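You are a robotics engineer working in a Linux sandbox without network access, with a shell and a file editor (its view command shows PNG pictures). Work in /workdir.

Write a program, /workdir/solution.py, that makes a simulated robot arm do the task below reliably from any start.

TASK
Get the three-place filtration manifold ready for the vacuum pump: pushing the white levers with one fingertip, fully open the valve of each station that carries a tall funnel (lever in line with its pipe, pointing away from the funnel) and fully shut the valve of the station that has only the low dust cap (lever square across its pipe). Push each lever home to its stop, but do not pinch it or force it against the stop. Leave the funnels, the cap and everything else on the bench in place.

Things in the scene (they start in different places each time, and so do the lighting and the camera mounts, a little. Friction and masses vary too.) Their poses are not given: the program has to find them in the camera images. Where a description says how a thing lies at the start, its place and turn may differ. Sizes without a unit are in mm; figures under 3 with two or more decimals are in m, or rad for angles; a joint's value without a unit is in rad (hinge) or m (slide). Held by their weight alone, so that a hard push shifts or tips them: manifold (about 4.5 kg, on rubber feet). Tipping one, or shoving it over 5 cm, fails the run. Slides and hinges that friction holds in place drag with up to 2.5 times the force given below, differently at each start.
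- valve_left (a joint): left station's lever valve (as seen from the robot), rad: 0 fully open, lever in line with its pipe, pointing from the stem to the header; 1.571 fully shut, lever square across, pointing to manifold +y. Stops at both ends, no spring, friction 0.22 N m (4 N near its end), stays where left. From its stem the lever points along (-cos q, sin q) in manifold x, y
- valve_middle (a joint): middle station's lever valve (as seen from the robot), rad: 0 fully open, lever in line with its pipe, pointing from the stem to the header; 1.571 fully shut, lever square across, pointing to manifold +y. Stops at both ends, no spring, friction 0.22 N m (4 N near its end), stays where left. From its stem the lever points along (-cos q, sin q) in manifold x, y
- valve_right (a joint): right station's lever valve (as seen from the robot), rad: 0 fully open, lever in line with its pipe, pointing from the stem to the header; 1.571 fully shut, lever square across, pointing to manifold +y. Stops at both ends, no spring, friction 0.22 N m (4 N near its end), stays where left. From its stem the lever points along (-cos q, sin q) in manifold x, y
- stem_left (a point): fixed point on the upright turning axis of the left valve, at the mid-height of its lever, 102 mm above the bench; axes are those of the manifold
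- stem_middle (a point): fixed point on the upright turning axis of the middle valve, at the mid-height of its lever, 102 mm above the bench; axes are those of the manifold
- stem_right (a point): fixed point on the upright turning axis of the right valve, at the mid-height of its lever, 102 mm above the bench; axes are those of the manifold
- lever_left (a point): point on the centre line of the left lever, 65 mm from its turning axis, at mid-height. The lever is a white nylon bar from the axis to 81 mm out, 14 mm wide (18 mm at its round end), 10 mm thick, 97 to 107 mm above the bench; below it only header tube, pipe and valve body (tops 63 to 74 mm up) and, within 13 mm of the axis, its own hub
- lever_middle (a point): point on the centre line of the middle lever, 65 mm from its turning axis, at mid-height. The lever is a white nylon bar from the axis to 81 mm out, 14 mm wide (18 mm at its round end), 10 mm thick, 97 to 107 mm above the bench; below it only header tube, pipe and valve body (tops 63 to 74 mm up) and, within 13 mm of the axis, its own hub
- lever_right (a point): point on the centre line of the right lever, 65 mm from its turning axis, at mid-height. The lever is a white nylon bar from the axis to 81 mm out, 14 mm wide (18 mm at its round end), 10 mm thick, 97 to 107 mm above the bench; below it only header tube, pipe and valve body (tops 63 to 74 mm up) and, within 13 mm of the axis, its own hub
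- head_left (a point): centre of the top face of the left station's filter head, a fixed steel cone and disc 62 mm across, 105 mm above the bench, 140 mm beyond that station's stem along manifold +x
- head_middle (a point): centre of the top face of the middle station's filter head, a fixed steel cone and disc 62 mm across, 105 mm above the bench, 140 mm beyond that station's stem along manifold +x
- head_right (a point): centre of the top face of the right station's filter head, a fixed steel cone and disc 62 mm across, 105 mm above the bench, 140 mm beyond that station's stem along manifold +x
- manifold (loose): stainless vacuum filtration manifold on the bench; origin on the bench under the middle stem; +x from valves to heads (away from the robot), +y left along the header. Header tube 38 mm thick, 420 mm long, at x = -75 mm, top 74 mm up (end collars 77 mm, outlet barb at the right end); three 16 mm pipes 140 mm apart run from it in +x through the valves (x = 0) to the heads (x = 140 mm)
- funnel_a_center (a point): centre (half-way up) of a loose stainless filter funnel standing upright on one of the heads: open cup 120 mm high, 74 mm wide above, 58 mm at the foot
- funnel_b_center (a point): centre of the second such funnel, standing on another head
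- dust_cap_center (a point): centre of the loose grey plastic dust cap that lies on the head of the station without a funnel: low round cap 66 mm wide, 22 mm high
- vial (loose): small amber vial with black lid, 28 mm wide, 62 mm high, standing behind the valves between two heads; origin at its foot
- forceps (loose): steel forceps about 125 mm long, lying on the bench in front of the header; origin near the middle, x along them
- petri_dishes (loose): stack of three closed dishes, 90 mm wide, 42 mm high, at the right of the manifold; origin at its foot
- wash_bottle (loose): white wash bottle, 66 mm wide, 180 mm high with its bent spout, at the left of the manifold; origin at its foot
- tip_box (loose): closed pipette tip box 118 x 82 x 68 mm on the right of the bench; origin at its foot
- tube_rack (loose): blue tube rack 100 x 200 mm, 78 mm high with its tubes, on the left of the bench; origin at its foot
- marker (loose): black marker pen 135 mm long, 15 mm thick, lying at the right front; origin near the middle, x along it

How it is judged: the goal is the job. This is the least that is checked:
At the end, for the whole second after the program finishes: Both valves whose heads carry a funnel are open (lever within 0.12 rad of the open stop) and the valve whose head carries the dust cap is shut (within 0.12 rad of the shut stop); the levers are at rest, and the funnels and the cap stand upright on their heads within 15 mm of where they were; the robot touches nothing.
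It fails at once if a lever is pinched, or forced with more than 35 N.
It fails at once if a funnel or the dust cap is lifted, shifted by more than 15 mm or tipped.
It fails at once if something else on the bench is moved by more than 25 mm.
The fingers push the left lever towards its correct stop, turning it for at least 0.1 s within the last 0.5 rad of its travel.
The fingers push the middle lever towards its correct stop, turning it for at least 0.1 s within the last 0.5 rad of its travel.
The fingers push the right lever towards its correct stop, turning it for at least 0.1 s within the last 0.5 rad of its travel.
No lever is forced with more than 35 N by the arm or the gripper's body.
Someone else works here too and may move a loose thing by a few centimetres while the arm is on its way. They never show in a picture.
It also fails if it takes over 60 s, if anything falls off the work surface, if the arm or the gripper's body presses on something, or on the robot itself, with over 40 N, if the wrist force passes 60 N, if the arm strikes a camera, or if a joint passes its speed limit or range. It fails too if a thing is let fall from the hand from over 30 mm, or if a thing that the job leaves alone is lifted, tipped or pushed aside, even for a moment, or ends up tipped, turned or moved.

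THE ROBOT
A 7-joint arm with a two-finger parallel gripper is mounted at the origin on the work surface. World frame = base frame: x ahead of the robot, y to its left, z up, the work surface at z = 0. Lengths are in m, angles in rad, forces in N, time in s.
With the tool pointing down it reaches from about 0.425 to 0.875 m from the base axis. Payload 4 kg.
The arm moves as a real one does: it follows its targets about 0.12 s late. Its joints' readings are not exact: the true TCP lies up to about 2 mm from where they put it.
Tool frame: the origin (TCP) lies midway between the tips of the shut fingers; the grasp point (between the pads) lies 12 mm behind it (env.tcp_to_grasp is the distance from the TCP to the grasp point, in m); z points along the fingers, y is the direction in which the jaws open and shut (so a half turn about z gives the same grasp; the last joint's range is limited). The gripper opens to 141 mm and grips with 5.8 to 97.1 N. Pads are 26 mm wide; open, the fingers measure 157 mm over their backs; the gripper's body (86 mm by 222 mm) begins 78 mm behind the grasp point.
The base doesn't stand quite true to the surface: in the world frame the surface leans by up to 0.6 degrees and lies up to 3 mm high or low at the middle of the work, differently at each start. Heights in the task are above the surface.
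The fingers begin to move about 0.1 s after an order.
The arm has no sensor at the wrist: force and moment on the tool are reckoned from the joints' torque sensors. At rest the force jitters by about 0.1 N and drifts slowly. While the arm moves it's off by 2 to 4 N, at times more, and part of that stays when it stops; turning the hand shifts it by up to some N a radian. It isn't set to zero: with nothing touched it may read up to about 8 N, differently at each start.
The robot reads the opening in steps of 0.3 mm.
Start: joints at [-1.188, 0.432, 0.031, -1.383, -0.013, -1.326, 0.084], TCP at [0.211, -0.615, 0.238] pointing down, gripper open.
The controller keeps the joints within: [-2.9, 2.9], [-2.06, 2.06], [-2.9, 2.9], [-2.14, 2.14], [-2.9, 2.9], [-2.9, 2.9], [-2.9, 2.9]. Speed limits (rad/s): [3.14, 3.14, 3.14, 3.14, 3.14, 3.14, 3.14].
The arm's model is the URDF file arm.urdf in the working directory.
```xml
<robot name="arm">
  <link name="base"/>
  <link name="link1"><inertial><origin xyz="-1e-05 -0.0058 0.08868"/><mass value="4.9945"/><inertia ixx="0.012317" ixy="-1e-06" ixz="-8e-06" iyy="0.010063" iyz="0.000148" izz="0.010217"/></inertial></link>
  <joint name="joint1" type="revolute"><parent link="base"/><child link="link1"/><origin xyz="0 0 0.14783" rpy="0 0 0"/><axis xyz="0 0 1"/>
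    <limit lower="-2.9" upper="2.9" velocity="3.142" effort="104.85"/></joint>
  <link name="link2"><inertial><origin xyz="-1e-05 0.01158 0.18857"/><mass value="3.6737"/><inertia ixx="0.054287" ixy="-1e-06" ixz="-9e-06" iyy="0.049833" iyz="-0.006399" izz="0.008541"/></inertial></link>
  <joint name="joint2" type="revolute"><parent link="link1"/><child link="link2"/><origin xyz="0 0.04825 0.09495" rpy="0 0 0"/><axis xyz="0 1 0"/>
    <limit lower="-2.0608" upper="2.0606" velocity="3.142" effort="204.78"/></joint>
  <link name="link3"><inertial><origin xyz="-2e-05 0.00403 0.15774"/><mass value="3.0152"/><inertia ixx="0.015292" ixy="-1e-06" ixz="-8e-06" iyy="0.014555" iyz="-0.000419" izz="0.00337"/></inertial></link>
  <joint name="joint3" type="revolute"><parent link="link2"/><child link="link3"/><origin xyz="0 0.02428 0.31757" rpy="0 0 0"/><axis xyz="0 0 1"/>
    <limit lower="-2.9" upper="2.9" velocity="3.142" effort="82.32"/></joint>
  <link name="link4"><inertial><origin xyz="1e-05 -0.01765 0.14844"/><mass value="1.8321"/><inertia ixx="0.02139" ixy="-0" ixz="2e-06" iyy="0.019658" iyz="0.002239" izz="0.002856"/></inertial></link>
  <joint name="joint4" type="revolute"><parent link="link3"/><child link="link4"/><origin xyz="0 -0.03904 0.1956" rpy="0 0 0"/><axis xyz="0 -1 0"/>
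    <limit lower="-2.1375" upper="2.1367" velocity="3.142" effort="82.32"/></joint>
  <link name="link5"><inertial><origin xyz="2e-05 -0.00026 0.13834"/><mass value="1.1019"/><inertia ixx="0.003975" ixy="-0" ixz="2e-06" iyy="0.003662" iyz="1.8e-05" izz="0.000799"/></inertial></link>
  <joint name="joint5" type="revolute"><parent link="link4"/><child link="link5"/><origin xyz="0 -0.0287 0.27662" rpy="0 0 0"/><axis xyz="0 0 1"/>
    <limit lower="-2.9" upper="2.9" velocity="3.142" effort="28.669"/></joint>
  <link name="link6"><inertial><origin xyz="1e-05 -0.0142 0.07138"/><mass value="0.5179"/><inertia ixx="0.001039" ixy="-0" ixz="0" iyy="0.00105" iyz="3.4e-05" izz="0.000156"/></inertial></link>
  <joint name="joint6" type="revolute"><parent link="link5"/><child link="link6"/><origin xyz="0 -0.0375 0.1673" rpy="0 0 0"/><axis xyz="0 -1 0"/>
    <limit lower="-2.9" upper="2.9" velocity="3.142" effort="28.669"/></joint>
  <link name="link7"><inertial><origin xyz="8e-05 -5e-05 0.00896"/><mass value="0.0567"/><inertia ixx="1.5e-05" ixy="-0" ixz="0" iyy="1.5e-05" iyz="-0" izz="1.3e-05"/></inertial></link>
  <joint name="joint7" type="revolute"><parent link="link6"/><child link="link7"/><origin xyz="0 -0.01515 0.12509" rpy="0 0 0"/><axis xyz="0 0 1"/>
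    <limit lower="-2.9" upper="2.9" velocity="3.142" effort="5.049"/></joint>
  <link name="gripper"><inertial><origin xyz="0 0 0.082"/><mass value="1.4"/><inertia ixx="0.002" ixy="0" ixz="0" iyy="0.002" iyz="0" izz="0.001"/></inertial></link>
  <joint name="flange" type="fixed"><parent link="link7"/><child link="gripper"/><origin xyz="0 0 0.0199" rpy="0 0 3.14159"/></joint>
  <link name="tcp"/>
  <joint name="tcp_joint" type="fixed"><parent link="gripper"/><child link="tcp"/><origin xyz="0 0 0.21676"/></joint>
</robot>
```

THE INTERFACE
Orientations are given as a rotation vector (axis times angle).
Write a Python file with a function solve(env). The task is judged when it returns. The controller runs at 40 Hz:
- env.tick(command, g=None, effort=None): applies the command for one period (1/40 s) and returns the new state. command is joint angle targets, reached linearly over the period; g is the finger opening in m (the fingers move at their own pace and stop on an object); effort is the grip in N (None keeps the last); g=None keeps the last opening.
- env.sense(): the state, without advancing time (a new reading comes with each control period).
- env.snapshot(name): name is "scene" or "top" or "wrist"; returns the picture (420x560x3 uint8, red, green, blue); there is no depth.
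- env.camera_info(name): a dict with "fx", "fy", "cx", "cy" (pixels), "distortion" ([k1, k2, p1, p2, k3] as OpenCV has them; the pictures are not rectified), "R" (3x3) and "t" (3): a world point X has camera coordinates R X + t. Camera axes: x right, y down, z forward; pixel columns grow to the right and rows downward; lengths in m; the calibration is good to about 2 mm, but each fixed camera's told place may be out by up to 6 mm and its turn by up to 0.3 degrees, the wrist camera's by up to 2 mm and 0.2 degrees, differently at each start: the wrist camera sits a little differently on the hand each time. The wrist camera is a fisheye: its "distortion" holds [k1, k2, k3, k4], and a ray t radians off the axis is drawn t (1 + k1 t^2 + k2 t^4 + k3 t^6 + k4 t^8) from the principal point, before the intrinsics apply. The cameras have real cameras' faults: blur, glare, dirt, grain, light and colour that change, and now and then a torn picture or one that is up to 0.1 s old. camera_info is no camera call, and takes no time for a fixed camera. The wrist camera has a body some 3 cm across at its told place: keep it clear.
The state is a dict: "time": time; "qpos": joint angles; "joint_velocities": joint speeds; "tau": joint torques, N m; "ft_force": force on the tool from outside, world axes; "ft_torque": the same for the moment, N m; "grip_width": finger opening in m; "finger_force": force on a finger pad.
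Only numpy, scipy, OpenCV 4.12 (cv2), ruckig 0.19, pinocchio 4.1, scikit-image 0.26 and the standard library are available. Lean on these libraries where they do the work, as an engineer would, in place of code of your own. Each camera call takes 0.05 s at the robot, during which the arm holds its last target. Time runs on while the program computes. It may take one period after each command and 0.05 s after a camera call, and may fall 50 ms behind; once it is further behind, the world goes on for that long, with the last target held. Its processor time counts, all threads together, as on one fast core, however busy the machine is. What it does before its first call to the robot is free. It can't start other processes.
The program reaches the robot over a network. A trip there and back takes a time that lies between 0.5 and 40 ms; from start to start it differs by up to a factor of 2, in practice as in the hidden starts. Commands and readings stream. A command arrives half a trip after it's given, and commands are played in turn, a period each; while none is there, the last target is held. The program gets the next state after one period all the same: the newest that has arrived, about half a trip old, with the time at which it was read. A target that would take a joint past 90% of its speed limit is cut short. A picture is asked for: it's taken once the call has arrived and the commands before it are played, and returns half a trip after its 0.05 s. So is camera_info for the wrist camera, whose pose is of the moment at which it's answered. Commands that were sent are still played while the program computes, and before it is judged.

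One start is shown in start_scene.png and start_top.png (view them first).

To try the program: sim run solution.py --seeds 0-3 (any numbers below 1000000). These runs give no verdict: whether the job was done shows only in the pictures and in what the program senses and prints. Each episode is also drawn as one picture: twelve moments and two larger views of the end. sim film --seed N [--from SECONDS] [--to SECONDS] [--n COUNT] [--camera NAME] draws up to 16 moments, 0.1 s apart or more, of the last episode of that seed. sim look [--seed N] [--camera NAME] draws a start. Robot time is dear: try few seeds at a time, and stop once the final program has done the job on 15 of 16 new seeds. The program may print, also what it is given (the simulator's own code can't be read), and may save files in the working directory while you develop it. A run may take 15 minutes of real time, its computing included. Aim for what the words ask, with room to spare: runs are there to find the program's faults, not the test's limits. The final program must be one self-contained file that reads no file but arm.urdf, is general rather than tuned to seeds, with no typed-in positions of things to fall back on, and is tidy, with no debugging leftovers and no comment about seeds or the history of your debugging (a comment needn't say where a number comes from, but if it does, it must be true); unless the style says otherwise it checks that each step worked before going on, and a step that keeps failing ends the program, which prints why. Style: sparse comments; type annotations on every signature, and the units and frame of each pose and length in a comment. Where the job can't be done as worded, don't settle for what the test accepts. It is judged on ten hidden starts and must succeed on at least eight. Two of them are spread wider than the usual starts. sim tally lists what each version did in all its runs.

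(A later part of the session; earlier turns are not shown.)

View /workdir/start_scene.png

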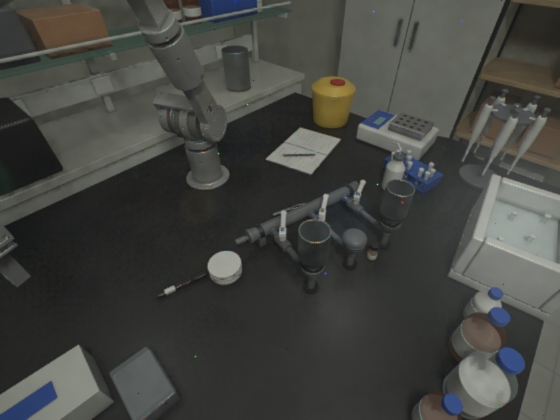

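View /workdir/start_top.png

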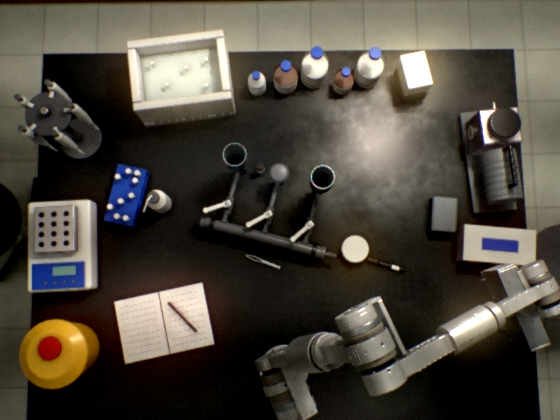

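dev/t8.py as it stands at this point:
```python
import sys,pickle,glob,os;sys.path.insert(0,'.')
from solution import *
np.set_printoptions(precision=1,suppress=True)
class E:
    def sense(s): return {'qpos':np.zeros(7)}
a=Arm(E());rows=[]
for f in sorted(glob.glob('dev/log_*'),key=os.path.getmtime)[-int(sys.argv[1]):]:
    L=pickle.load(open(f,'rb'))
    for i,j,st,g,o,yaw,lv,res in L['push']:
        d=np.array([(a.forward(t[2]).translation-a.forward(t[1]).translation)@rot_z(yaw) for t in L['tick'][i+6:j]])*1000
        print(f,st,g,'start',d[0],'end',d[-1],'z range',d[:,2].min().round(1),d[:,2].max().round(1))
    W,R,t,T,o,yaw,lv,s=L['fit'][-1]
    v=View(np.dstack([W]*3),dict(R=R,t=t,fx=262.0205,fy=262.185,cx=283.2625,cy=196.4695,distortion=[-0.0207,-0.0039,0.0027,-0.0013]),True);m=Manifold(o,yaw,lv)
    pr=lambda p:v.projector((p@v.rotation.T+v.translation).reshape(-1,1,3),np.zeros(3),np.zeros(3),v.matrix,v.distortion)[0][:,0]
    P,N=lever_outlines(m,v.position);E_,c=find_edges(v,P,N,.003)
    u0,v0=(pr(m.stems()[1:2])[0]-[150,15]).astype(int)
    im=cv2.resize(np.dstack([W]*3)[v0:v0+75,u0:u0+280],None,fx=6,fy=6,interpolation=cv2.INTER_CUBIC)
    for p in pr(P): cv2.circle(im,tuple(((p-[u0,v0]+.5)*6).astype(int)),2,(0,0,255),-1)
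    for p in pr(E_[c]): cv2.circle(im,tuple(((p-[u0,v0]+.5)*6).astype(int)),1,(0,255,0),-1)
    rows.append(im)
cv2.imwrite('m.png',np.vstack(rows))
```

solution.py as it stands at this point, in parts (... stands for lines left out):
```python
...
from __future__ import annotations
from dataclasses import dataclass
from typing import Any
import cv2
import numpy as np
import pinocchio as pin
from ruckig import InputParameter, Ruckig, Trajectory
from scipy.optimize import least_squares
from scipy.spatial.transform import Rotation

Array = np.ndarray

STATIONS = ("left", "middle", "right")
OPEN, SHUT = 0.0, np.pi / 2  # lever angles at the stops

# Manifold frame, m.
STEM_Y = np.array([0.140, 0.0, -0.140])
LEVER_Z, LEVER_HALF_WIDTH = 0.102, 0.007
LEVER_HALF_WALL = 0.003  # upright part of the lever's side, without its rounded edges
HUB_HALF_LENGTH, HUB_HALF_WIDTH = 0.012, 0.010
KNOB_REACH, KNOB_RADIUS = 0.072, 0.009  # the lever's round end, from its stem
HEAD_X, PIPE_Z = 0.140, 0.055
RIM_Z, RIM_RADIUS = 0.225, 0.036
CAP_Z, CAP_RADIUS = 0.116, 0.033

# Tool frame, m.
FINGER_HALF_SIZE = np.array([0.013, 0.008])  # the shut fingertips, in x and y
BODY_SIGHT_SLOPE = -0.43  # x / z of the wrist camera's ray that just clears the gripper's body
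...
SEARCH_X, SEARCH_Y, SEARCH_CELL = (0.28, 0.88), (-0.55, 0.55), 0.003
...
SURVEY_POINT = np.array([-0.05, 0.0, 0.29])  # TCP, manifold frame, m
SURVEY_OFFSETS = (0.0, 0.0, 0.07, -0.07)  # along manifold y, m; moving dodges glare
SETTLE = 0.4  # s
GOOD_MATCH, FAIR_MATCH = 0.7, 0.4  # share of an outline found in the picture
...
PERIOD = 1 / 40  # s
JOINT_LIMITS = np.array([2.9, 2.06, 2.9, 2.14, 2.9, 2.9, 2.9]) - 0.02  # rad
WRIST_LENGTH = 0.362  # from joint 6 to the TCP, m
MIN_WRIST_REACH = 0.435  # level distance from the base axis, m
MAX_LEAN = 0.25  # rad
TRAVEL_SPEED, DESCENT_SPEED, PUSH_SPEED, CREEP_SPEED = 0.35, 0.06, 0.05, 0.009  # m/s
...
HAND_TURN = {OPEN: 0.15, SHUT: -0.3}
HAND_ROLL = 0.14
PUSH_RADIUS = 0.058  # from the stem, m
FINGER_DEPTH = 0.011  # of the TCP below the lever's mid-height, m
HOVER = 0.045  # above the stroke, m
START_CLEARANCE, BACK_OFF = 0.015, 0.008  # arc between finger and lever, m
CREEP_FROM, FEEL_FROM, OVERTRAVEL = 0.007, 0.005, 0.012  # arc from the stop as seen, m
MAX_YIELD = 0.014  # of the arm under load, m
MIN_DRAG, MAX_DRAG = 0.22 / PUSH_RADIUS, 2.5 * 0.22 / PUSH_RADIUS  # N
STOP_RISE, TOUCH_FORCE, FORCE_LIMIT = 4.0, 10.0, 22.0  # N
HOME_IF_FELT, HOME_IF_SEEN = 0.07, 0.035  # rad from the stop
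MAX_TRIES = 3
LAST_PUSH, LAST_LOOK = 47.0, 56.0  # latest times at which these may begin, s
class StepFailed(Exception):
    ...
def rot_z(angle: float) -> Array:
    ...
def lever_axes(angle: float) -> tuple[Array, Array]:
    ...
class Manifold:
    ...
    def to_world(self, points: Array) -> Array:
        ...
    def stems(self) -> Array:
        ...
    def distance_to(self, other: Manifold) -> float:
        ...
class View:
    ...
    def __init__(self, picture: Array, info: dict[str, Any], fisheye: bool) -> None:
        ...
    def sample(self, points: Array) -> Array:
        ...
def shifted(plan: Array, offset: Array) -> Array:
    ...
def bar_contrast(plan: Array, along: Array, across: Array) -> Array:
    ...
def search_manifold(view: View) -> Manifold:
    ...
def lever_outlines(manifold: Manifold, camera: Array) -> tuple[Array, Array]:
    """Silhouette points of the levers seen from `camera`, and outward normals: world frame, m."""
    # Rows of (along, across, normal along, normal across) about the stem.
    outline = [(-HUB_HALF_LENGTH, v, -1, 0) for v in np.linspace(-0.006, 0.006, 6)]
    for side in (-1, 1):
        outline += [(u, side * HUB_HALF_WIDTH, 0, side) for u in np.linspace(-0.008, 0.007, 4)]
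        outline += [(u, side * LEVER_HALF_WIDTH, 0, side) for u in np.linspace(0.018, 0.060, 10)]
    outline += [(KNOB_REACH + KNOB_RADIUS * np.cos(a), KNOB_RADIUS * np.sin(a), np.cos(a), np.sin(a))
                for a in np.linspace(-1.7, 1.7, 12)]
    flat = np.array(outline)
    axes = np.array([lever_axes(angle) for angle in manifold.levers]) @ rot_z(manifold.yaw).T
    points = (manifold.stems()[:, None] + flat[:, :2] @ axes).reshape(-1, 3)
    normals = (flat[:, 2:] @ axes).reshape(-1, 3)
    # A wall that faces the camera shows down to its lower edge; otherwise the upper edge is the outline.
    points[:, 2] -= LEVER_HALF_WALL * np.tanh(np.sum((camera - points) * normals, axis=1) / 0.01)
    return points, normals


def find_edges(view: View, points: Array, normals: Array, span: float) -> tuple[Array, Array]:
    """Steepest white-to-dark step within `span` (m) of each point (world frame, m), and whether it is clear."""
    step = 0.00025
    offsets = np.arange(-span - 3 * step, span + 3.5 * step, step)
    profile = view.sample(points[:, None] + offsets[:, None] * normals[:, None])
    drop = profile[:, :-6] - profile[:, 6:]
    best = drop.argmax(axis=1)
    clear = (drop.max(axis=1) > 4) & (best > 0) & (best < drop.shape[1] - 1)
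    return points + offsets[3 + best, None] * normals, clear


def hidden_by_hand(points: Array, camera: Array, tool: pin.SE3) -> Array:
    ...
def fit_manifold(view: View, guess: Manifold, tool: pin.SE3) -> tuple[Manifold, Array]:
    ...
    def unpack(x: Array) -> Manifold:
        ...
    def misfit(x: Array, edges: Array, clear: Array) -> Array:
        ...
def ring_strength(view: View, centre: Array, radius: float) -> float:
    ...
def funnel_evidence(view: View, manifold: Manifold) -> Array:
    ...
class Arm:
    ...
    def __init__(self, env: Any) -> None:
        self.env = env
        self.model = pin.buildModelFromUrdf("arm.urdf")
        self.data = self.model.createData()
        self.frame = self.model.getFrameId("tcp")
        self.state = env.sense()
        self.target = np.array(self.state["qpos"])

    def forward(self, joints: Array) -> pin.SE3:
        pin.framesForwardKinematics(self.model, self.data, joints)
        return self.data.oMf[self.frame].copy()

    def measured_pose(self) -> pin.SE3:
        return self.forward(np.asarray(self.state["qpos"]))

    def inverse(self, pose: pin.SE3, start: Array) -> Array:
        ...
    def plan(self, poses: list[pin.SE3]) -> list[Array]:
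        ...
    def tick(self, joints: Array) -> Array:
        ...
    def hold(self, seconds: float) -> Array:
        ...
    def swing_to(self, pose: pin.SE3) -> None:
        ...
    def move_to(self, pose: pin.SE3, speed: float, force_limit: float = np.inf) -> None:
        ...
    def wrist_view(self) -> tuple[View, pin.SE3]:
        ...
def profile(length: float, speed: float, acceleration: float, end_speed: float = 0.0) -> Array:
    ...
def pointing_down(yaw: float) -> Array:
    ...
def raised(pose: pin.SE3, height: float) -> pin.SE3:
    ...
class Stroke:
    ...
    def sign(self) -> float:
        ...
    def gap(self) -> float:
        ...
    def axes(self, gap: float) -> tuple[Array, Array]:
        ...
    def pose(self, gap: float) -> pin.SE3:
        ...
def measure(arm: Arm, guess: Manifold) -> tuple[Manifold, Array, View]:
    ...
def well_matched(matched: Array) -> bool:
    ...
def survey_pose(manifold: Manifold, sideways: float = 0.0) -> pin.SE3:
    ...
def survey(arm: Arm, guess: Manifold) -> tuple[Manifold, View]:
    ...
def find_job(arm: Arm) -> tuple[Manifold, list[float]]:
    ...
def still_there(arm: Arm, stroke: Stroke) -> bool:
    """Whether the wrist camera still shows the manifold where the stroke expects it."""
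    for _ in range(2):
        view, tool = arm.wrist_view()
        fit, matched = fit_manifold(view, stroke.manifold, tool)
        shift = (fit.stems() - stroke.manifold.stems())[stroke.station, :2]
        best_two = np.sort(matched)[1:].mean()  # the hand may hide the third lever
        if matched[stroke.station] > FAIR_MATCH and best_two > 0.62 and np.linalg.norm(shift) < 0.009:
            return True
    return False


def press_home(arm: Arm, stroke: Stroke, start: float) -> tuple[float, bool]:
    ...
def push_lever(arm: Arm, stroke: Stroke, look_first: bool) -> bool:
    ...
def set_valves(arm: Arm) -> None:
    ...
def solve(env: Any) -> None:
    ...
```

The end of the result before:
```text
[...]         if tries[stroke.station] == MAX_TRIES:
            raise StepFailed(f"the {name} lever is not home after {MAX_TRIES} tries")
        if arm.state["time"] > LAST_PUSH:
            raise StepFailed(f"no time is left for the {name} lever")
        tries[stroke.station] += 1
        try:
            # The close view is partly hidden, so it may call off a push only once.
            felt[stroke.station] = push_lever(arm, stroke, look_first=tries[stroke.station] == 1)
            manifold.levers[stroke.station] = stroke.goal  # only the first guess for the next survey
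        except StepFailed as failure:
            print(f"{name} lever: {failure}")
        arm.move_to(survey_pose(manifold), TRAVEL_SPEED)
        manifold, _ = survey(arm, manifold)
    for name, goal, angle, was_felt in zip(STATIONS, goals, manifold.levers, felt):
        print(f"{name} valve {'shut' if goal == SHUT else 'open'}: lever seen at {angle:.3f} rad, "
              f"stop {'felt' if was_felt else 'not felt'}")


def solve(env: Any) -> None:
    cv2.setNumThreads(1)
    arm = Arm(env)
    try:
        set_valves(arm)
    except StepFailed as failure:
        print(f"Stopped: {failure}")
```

```bash
cd /workdir; python3 dev/t8.py 4 >/dev/null; python3 - <<'E'
import pickle,glob,numpy as np
np.set_printoptions(precision=3,suppress=True,linewidth=200)
for f in glob.glob('dev/log_0.54[5-7]_-0.00*'):
    for W,R,t,T,o,yaw,lv,s in pickle.load(open(f,'rb'))['fit'][-6:]: print(o,round(yaw,3),lv,s)
E
```

View /workdir/m.png

```text
[ 0.546 -0.008  0.002] -0.769 [0.002 1.568 0.043] [0.913 1.    0.543]
[ 0.546 -0.007  0.   ] -0.767 [0.004 1.571 0.034] [0.935 0.913 0.565]
[ 0.546 -0.008  0.004] -0.771 [-0.001  1.564  0.067] [0.978 1.    0.522]
[ 0.546 -0.008  0.001] -0.769 [0.003 1.567 0.039] [0.957 0.935 0.543]
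[ 0.546 -0.008  0.004] -0.769 [0.002 1.565 0.064] [0.957 1.    0.5  ]
[ 0.546 -0.008  0.003] -0.768 [-0.001  1.566  0.047] [0.978 1.    0.522]
```

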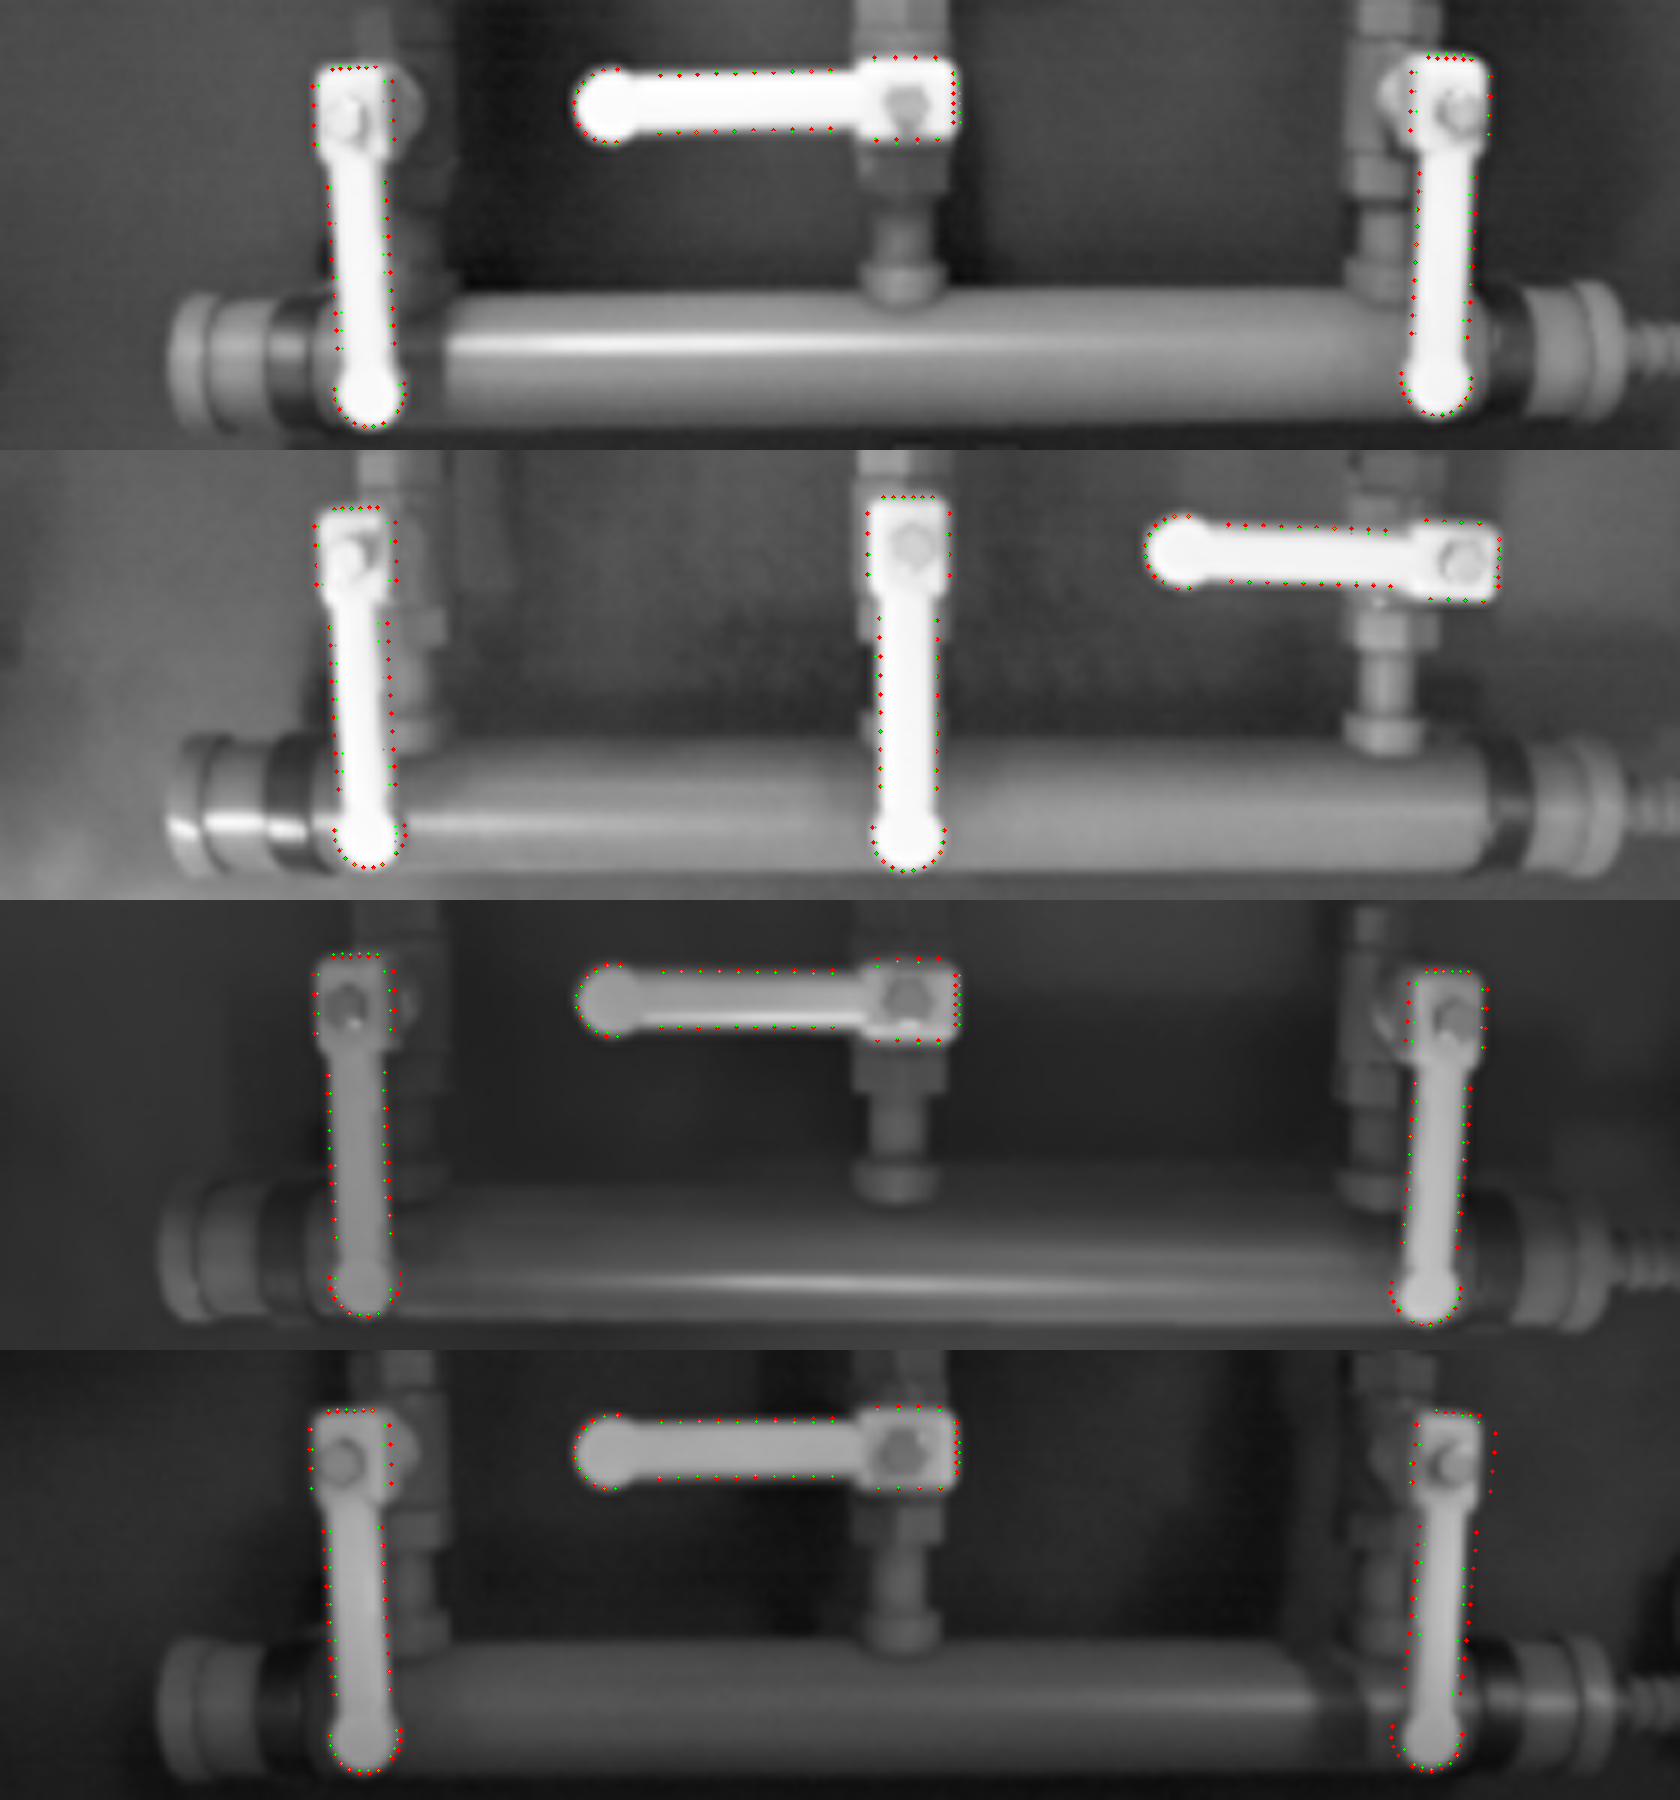

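```bash
cd /workdir; cat > dev/t11.py <<'E'
import pickle,glob,os,numpy as np,sys,time,types
src=open('solution.py').read()
for sp in sys.argv[1:]:
    M=types.ModuleType('s');sys.modules['s']=M;exec(src.replace("points[:, 2] -= LEVER_HALF_WALL * np.tanh(np.sum((camera - points) * normals, axis=1) / 0.01)","points[:,2]+=np.interp(np.sum((camera - points) * normals, axis=1),(-.01,.01),%s)"%sp),M.__dict__)
    E=[];S=[];Z=[]
    for f in sorted(glob.glob('dev/log_*'),key=os.path.getmtime):
        L=pickle.load(open(f,'rb'));F=[x for x in L['fit'] if x[3][2,3]>.2 and x[7].min()>.45 and np.linalg.norm(x[4]-L['fit'][-1][4])<.005];z=[]
        for k in(0,-1):
            W,R,t,T,o,yaw,lv,s=F[k]
            v=M.View(np.dstack([W]*3),dict(R=R,t=t,fx=262.0205,fy=262.185,cx=283.2625,cy=196.4695,distortion=[-0.0207,-0.0039,0.0027,-0.0013]),True)
            g,s=M.fit_manifold(v,M.Manifold(o,yaw,lv),M.pin.SE3(T));S.append(s);z.append(g.origin[2]*1000)
        E.append(g.levers-np.pi/2*(g.levers>.8));Z.append(z)
    S=np.array(S);Z=np.array(Z);print(sp,'err max',np.abs(E).max(0).round(3),'match',np.sort(S.min(1))[:3].round(2),S.mean().round(3),'z',Z.mean(0).round(1),np.std(Z[:,0]-Z[:,1]).round(2))
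E
for a in "(.003,-.003)" "(.003,-.001)" "(.003,.001)" "(.002,-.001)" "(.002,0)" "(.001,-.001)" "(0,0)"; do OMP_NUM_THREADS=1 python3 dev/t11.py "$a" & done; wait
```

```text
(.002,-.001) err max [0.01  0.016 0.03 ] match [0.7  0.74 0.74] 0.949 z [0.5 0.7] 1.06
(.002,0) err max [0.019 0.018 0.03 ] match [0.7  0.7  0.78] 0.953 z [0.1 0.2] 0.93
(0,0) err max [0.016 0.017 0.034] match [0.7  0.78 0.8 ] 0.952 z [1.3 1.3] 1.11
(.003,-.003) err max [0.011 0.014 0.051] match [0.54 0.6  0.61] 0.919 z [0.6 1.2] 1.11
(.001,-.001) err max [0.009 0.021 0.031] match [0.7  0.76 0.78] 0.952 z [1.1 1.3] 1.07
(.003,-.001) err max [0.015 0.017 0.033] match [0.7  0.72 0.72] 0.94 z [-0.1  0.2] 1.2
(.003,.001) err max [0.012 0.017 0.033] match [0.7  0.72 0.83] 0.95 z [-0.9 -0.6] 1.1
```

```bash
cd /workdir; python3 - <<'E'
s=open('solution.py').read()
def rep(a,b):
    global s
    assert a in s,a
    s=s.replace(a,b)
rep("""    # A wall that faces the camera shows down to its lower edge; otherwise the upper edge is the outline.
    points[:, 2] -= LEVER_HALF_WALL * np.tanh(np.sum((camera - points) * normals, axis=1) / 0.01)
""","""    # The sides are rounded: one that faces away from the camera shows its outline above mid-height.
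    points[:, 2] += np.interp(np.sum((camera - points) * normals, axis=1), (-0.01, 0.01), (FAR_EDGE_RISE, 0.0))
""")
rep("LEVER_HALF_WALL = 0.003  # upright part of the lever's side, without its rounded edges\n","FAR_EDGE_RISE = 0.002\n")
rep("""        best_two = np.sort(matched)[1:].mean()  # the hand may hide the third lever
        if matched[stroke.station] > FAIR_MATCH and best_two > 0.62 and np.linalg.norm(shift) < 0.009:
""","""        outlines, _ = lever_outlines(stroke.manifold, view.position)
        in_sight = hidden_by_hand(outlines, view.position, tool).reshape(3, -1).mean(axis=1) < 0.6
        in_sight[stroke.station] = True
        if matched[in_sight].mean() > GOOD_MATCH and np.linalg.norm(shift) < 0.009:
""")
rep("    profile = view.sample(points[:, None] + offsets[:, None] * normals[:, None])\n    drop = profile[:, :-6] - profile[:, 6:]","    scans = view.sample(points[:, None] + offsets[:, None] * normals[:, None])\n    drop = scans[:, :-6] - scans[:, 6:]")
rep("# Manifold frame, m.\n","# The manifold's shape: manifold frame, m.\n")
rep('''    def forward(self, joints: Array) -> pin.SE3:
''','''    def forward(self, joints: Array) -> pin.SE3:
''')
open('solution.py','w').write(s)
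E
sim run solution.py --seeds 100-107
```

```text
seed 100: ran (33.27 s, 1.96 s of it while the program computed)
  peaks (forces smoothed over 0.04 s; joint_speed as a share of its limit): {'wrist_N': 15.34, 'joint_speed': 0.45}
  printed:
    left valve open: lever seen at -0.005 rad, stop felt
    middle valve open: lever seen at -0.000 rad, stop felt
    right valve shut: lever seen at 1.566 rad, stop felt
seed 101: ran (31.48 s, 2.0 s of it while the program computed)
  peaks (forces smoothed over 0.04 s; joint_speed as a share of its limit): {'wrist_N': 12.24, 'joint_speed': 0.45}
  printed:
    left valve open: lever seen at -0.006 rad, stop felt
    middle valve shut: lever seen at 1.564 rad, stop felt
    right valve open: lever seen at 0.013 rad, stop felt
seed 102: ran (31.41 s, 2.02 s of it while the program computed)
  peaks (forces smoothed over 0.04 s; joint_speed as a share of its limit): {'wrist_N': 14.91, 'joint_speed': 0.45}
  printed:
    left valve open: lever seen at -0.004 rad, stop felt
    middle valve open: lever seen at -0.004 rad, stop felt
    right valve shut: lever seen at 1.567 rad, stop felt
seed 103: ran (38.8 s, 2.23 s of it while the program computed)
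  peaks (forces smoothed over 0.04 s; joint_speed as a share of its limit): {'wrist_N': 17.63, 'joint_speed': 0.45}
  printed:
    left lever: the manifold is no longer where it was measured
    left valve open: lever seen at -0.003 rad, stop felt
    middle valve open: lever seen at -0.004 rad, stop felt
    right valve shut: lever seen at 1.567 rad, stop felt
seed 104: ran (34.2 s, 1.97 s of it while the program computed)
  peaks (forces smoothed over 0.04 s; joint_speed as a share of its limit): {'wrist_N': 18.73, 'joint_speed': 0.44}
  printed:
    left valve shut: lever seen at 1.578 rad, stop felt
    middle valve open: lever seen at -0.004 rad, stop felt
    right valve open: lever seen at 0.000 rad, stop felt
seed 105: ran (33.27 s, 1.99 s of it while the program computed)
  peaks (forces smoothed over 0.04 s; joint_speed as a share of its limit): {'wrist_N': 18.84, 'joint_speed': 0.45}
  printed:
    left valve open: lever seen at 0.007 rad, stop felt
    middle valve shut: lever seen at 1.572 rad, stop felt
    right valve open: lever seen at 0.014 rad, stop felt
seed 106: ran (33.22 s, 1.93 s of it while the program computed)
  peaks (forces smoothed over 0.04 s; joint_speed as a share of its limit): {'wrist_N': 20.93, 'joint_speed': 0.44}
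  printed:
    left valve shut: lever seen at 1.578 rad, stop felt
    middle valve open: lever seen at -0.015 rad, stop felt
    right valve open: lever seen at 0.031 rad, stop felt
seed 107: ran (31.1 s, 2.02 s of it while the program computed)
  peaks (forces smoothed over 0.04 s; joint_speed as a share of its limit): {'wrist_N': 14.83, 'joint_speed': 0.45}
  printed:
    left valve open: lever seen at -0.020 rad, stop felt
    middle valve open: lever seen at -0.006 rad, stop felt
    right valve shut: lever seen at 1.563 rad, stop felt
seed 100 drawn, picture: /workdir/pics/film_59_100.png
seed 101 drawn, picture: /workdir/pics/film_59_101.png
seed 102 drawn, picture: /workdir/pics/film_59_102.png
seed 103 drawn, picture: /workdir/pics/film_59_103.png
seed 104 drawn, picture: /workdir/pics/film_59_104.png
seed 105 drawn, picture: /workdir/pics/film_59_105.png
seed 106 drawn, picture: /workdir/pics/film_59_106.png
seed 107 drawn, picture: /workdir/pics/film_59_107.png
8 run
```

```bash
cd /workdir; cat > dev/mont.py <<'E'
import cv2,sys,glob,numpy as np
r=[]
for f in sys.argv[1:]:
    I=cv2.imread(f);a,b=I[:225,:300],I[450:675,900:]
    z=lambda i:cv2.resize(i[70:225,40:260],(284,200))
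    w=I[750:950,140:440].copy();cv2.putText(w,f.split('_')[-1][:-4],(3,15),0,.6,(0,255,255))
    r.append(np.hstack([z(a),z(b),w]))
cv2.imwrite('m.png',np.vstack([np.hstack(r[i:i+2]) for i in range(0,len(r),2)]))
E
python3 dev/mont.py pics/film_59_10*.png
```

View /workdir/m.png

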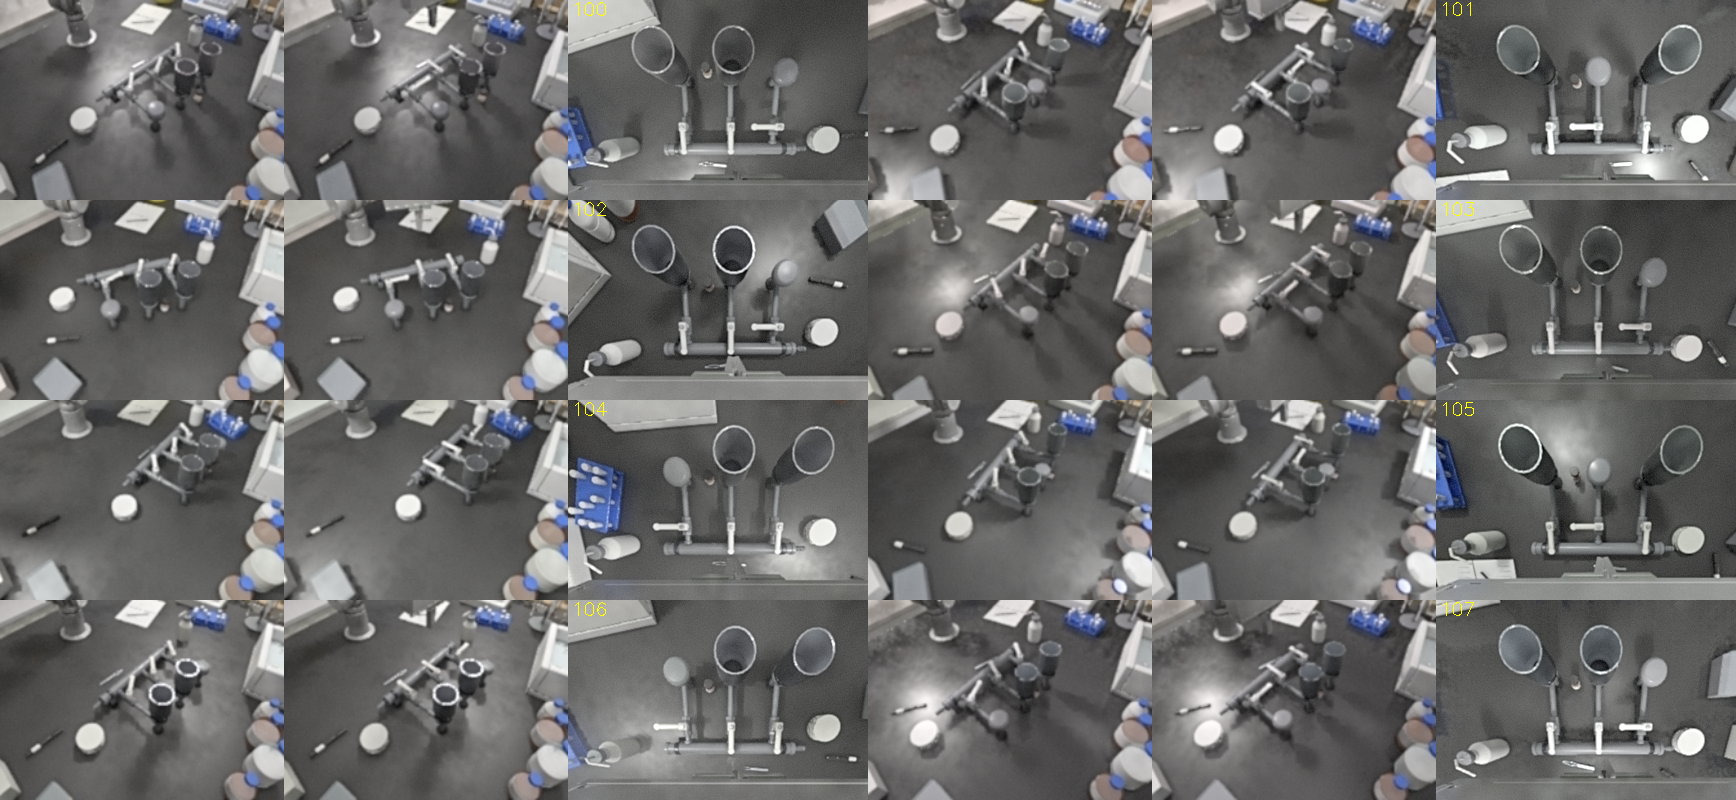

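```bash
cd /workdir; sim run solution.py --seeds 108-115 | tee dev/out.txt | grep -v drawn; python3 dev/mont.py $(grep -o '/workdir/pics/[a-z_0-9]*.png' dev/out.txt); sim tally solution.py
```

View /workdir/m.png

```text
seed 108: ran (33.91 s, 2.0 s of it while the program computed)
  peaks (forces smoothed over 0.04 s; joint_speed as a share of its limit): {'wrist_N': 13.39, 'joint_speed': 0.45}
  printed:
    left valve open: lever seen at -0.003 rad, stop felt
    middle valve open: lever seen at -0.002 rad, stop felt
    right valve shut: lever seen at 1.567 rad, stop felt
seed 109: ran (32.64 s, 1.93 s of it while the program computed)
  peaks (forces smoothed over 0.04 s; joint_speed as a share of its limit): {'wrist_N': 17.29, 'joint_speed': 0.45}
  printed:
    left valve open: lever seen at -0.011 rad, stop felt
    middle valve open: lever seen at -0.004 rad, stop felt
    right valve shut: lever seen at 1.568 rad, stop felt
seed 110: ran (33.22 s, 2.08 s of it while the program computed)
  peaks (forces smoothed over 0.04 s; joint_speed as a share of its limit): {'wrist_N': 18.91, 'joint_speed': 0.44}
  printed:
    left valve shut: lever seen at 1.570 rad, stop felt
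    middle valve open: lever seen at -0.009 rad, stop felt
    right valve open: lever seen at 0.015 rad, stop felt
seed 111: ran (32.29 s, 2.15 s of it while the program computed)
  peaks (forces smoothed over 0.04 s; joint_speed as a share of its limit): {'wrist_N': 23.5, 'joint_speed': 0.45}
  printed:
    left valve shut: lever seen at 1.573 rad, stop felt
    middle valve open: lever seen at -0.002 rad, stop felt
    right valve open: lever seen at 0.018 rad, stop felt
seed 112: ran (32.94 s, 2.11 s of it while the program computed)
  peaks (forces smoothed over 0.04 s; joint_speed as a share of its limit): {'wrist_N': 20.46, 'joint_speed': 0.45}
  printed:
    left valve shut: lever seen at 1.571 rad, stop felt
    middle valve open: lever seen at -0.003 rad, stop felt
    right valve open: lever seen at 0.018 rad, stop felt
seed 113: ran (38.29 s, 1.96 s of it while the program computed)
  peaks (forces smoothed over 0.04 s; joint_speed as a share of its limit): {'wrist_N': 20.99, 'joint_speed': 0.45}
  printed:
    left lever: the manifold is no longer where it was measured
    left valve open: lever seen at 0.004 rad, stop felt
    middle valve shut: lever seen at 1.570 rad, stop felt
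    right valve open: lever seen at 0.009 rad, stop felt
seed 114: ran (33.37 s, 2.0 s of it while the program computed)
  peaks (forces smoothed over 0.04 s; joint_speed as a share of its limit): {'wrist_N': 14.92, 'joint_speed': 0.45}
  printed:
    left valve open: lever seen at 0.003 rad, stop felt
    middle valve shut: lever seen at 1.572 rad, stop felt
    right valve open: lever seen at 0.019 rad, stop felt
seed 115: ran (37.23 s, 2.19 s of it while the program computed)
  peaks (forces smoothed over 0.04 s; joint_speed as a share of its limit): {'wrist_N': 18.02, 'joint_speed': 0.45}
  printed:
    middle lever: the manifold is no longer where it was measured
    left valve shut: lever seen at 1.573 rad, stop felt
    middle valve open: lever seen at -0.007 rad, stop felt
    right valve open: lever seen at 0.012 rad, stop felt
8 run
version 1, dev/p0.py: 1 runs, on seeds 1; peak wrist force 0 N, highest fall 0 mm, largest shift of a thing to be left alone 0 mm
version 2, dev/p1.py: 5 runs, on seeds 1-5; peak wrist force 4 N, highest fall 0 mm, largest shift of a thing to be left alone 0 mm
version 3, dev/dbg.py: 2 runs, on seeds 1-2; peak wrist force 12 N, highest fall 0 mm, largest shift of a thing to be left alone 0 mm
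version 4, dev/dbg.py: 6 runs, on seeds 2-7; peak wrist force 18 N, highest fall 0 mm, largest shift of a thing to be left alone 0 mm
version 5, dev/inj.py: 3 runs, on seeds 8-10; peak wrist force 20 N, highest fall 0 mm, largest shift of a thing to be left alone 0 mm
version 6, dev/p2.py: 30 runs, on seeds 8-37; peak wrist force 1 N, highest fall 0 mm, largest shift of a thing to be left alone 0 mm
version 7, dev/dbg.py: 4 runs, on seeds 9,18-19,36; peak wrist force 20 N, highest fall 0 mm, largest shift of a thing to be left alone 0 mm
version 8, solution.py as it stands: 16 runs, on seeds 100-115; peak wrist force 24 N, highest fall 0 mm, largest shift of a thing to be left alone 0 mm
```

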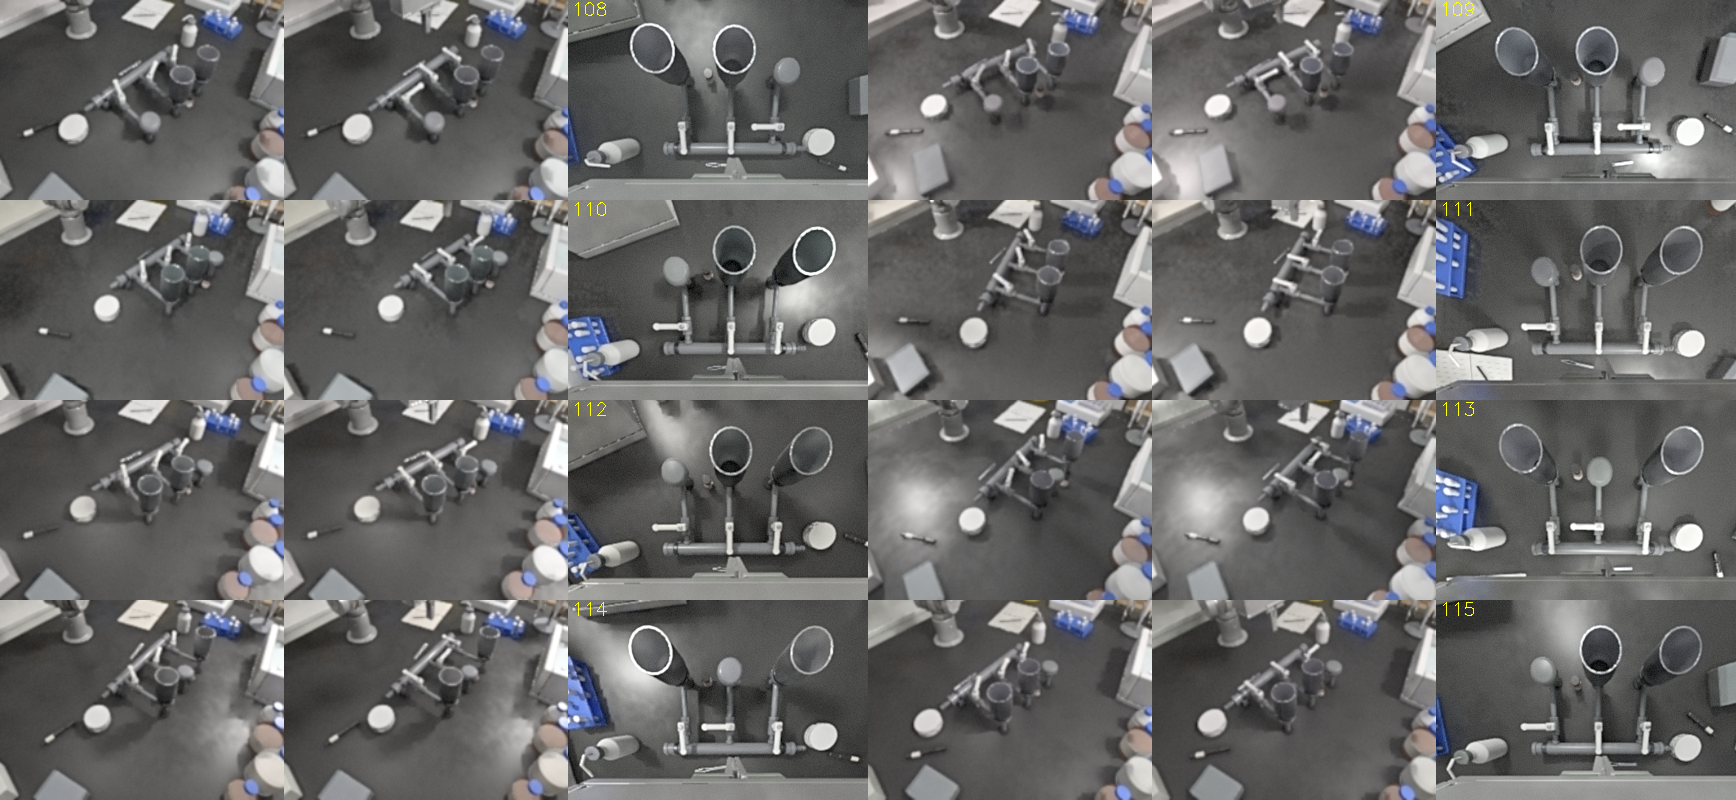

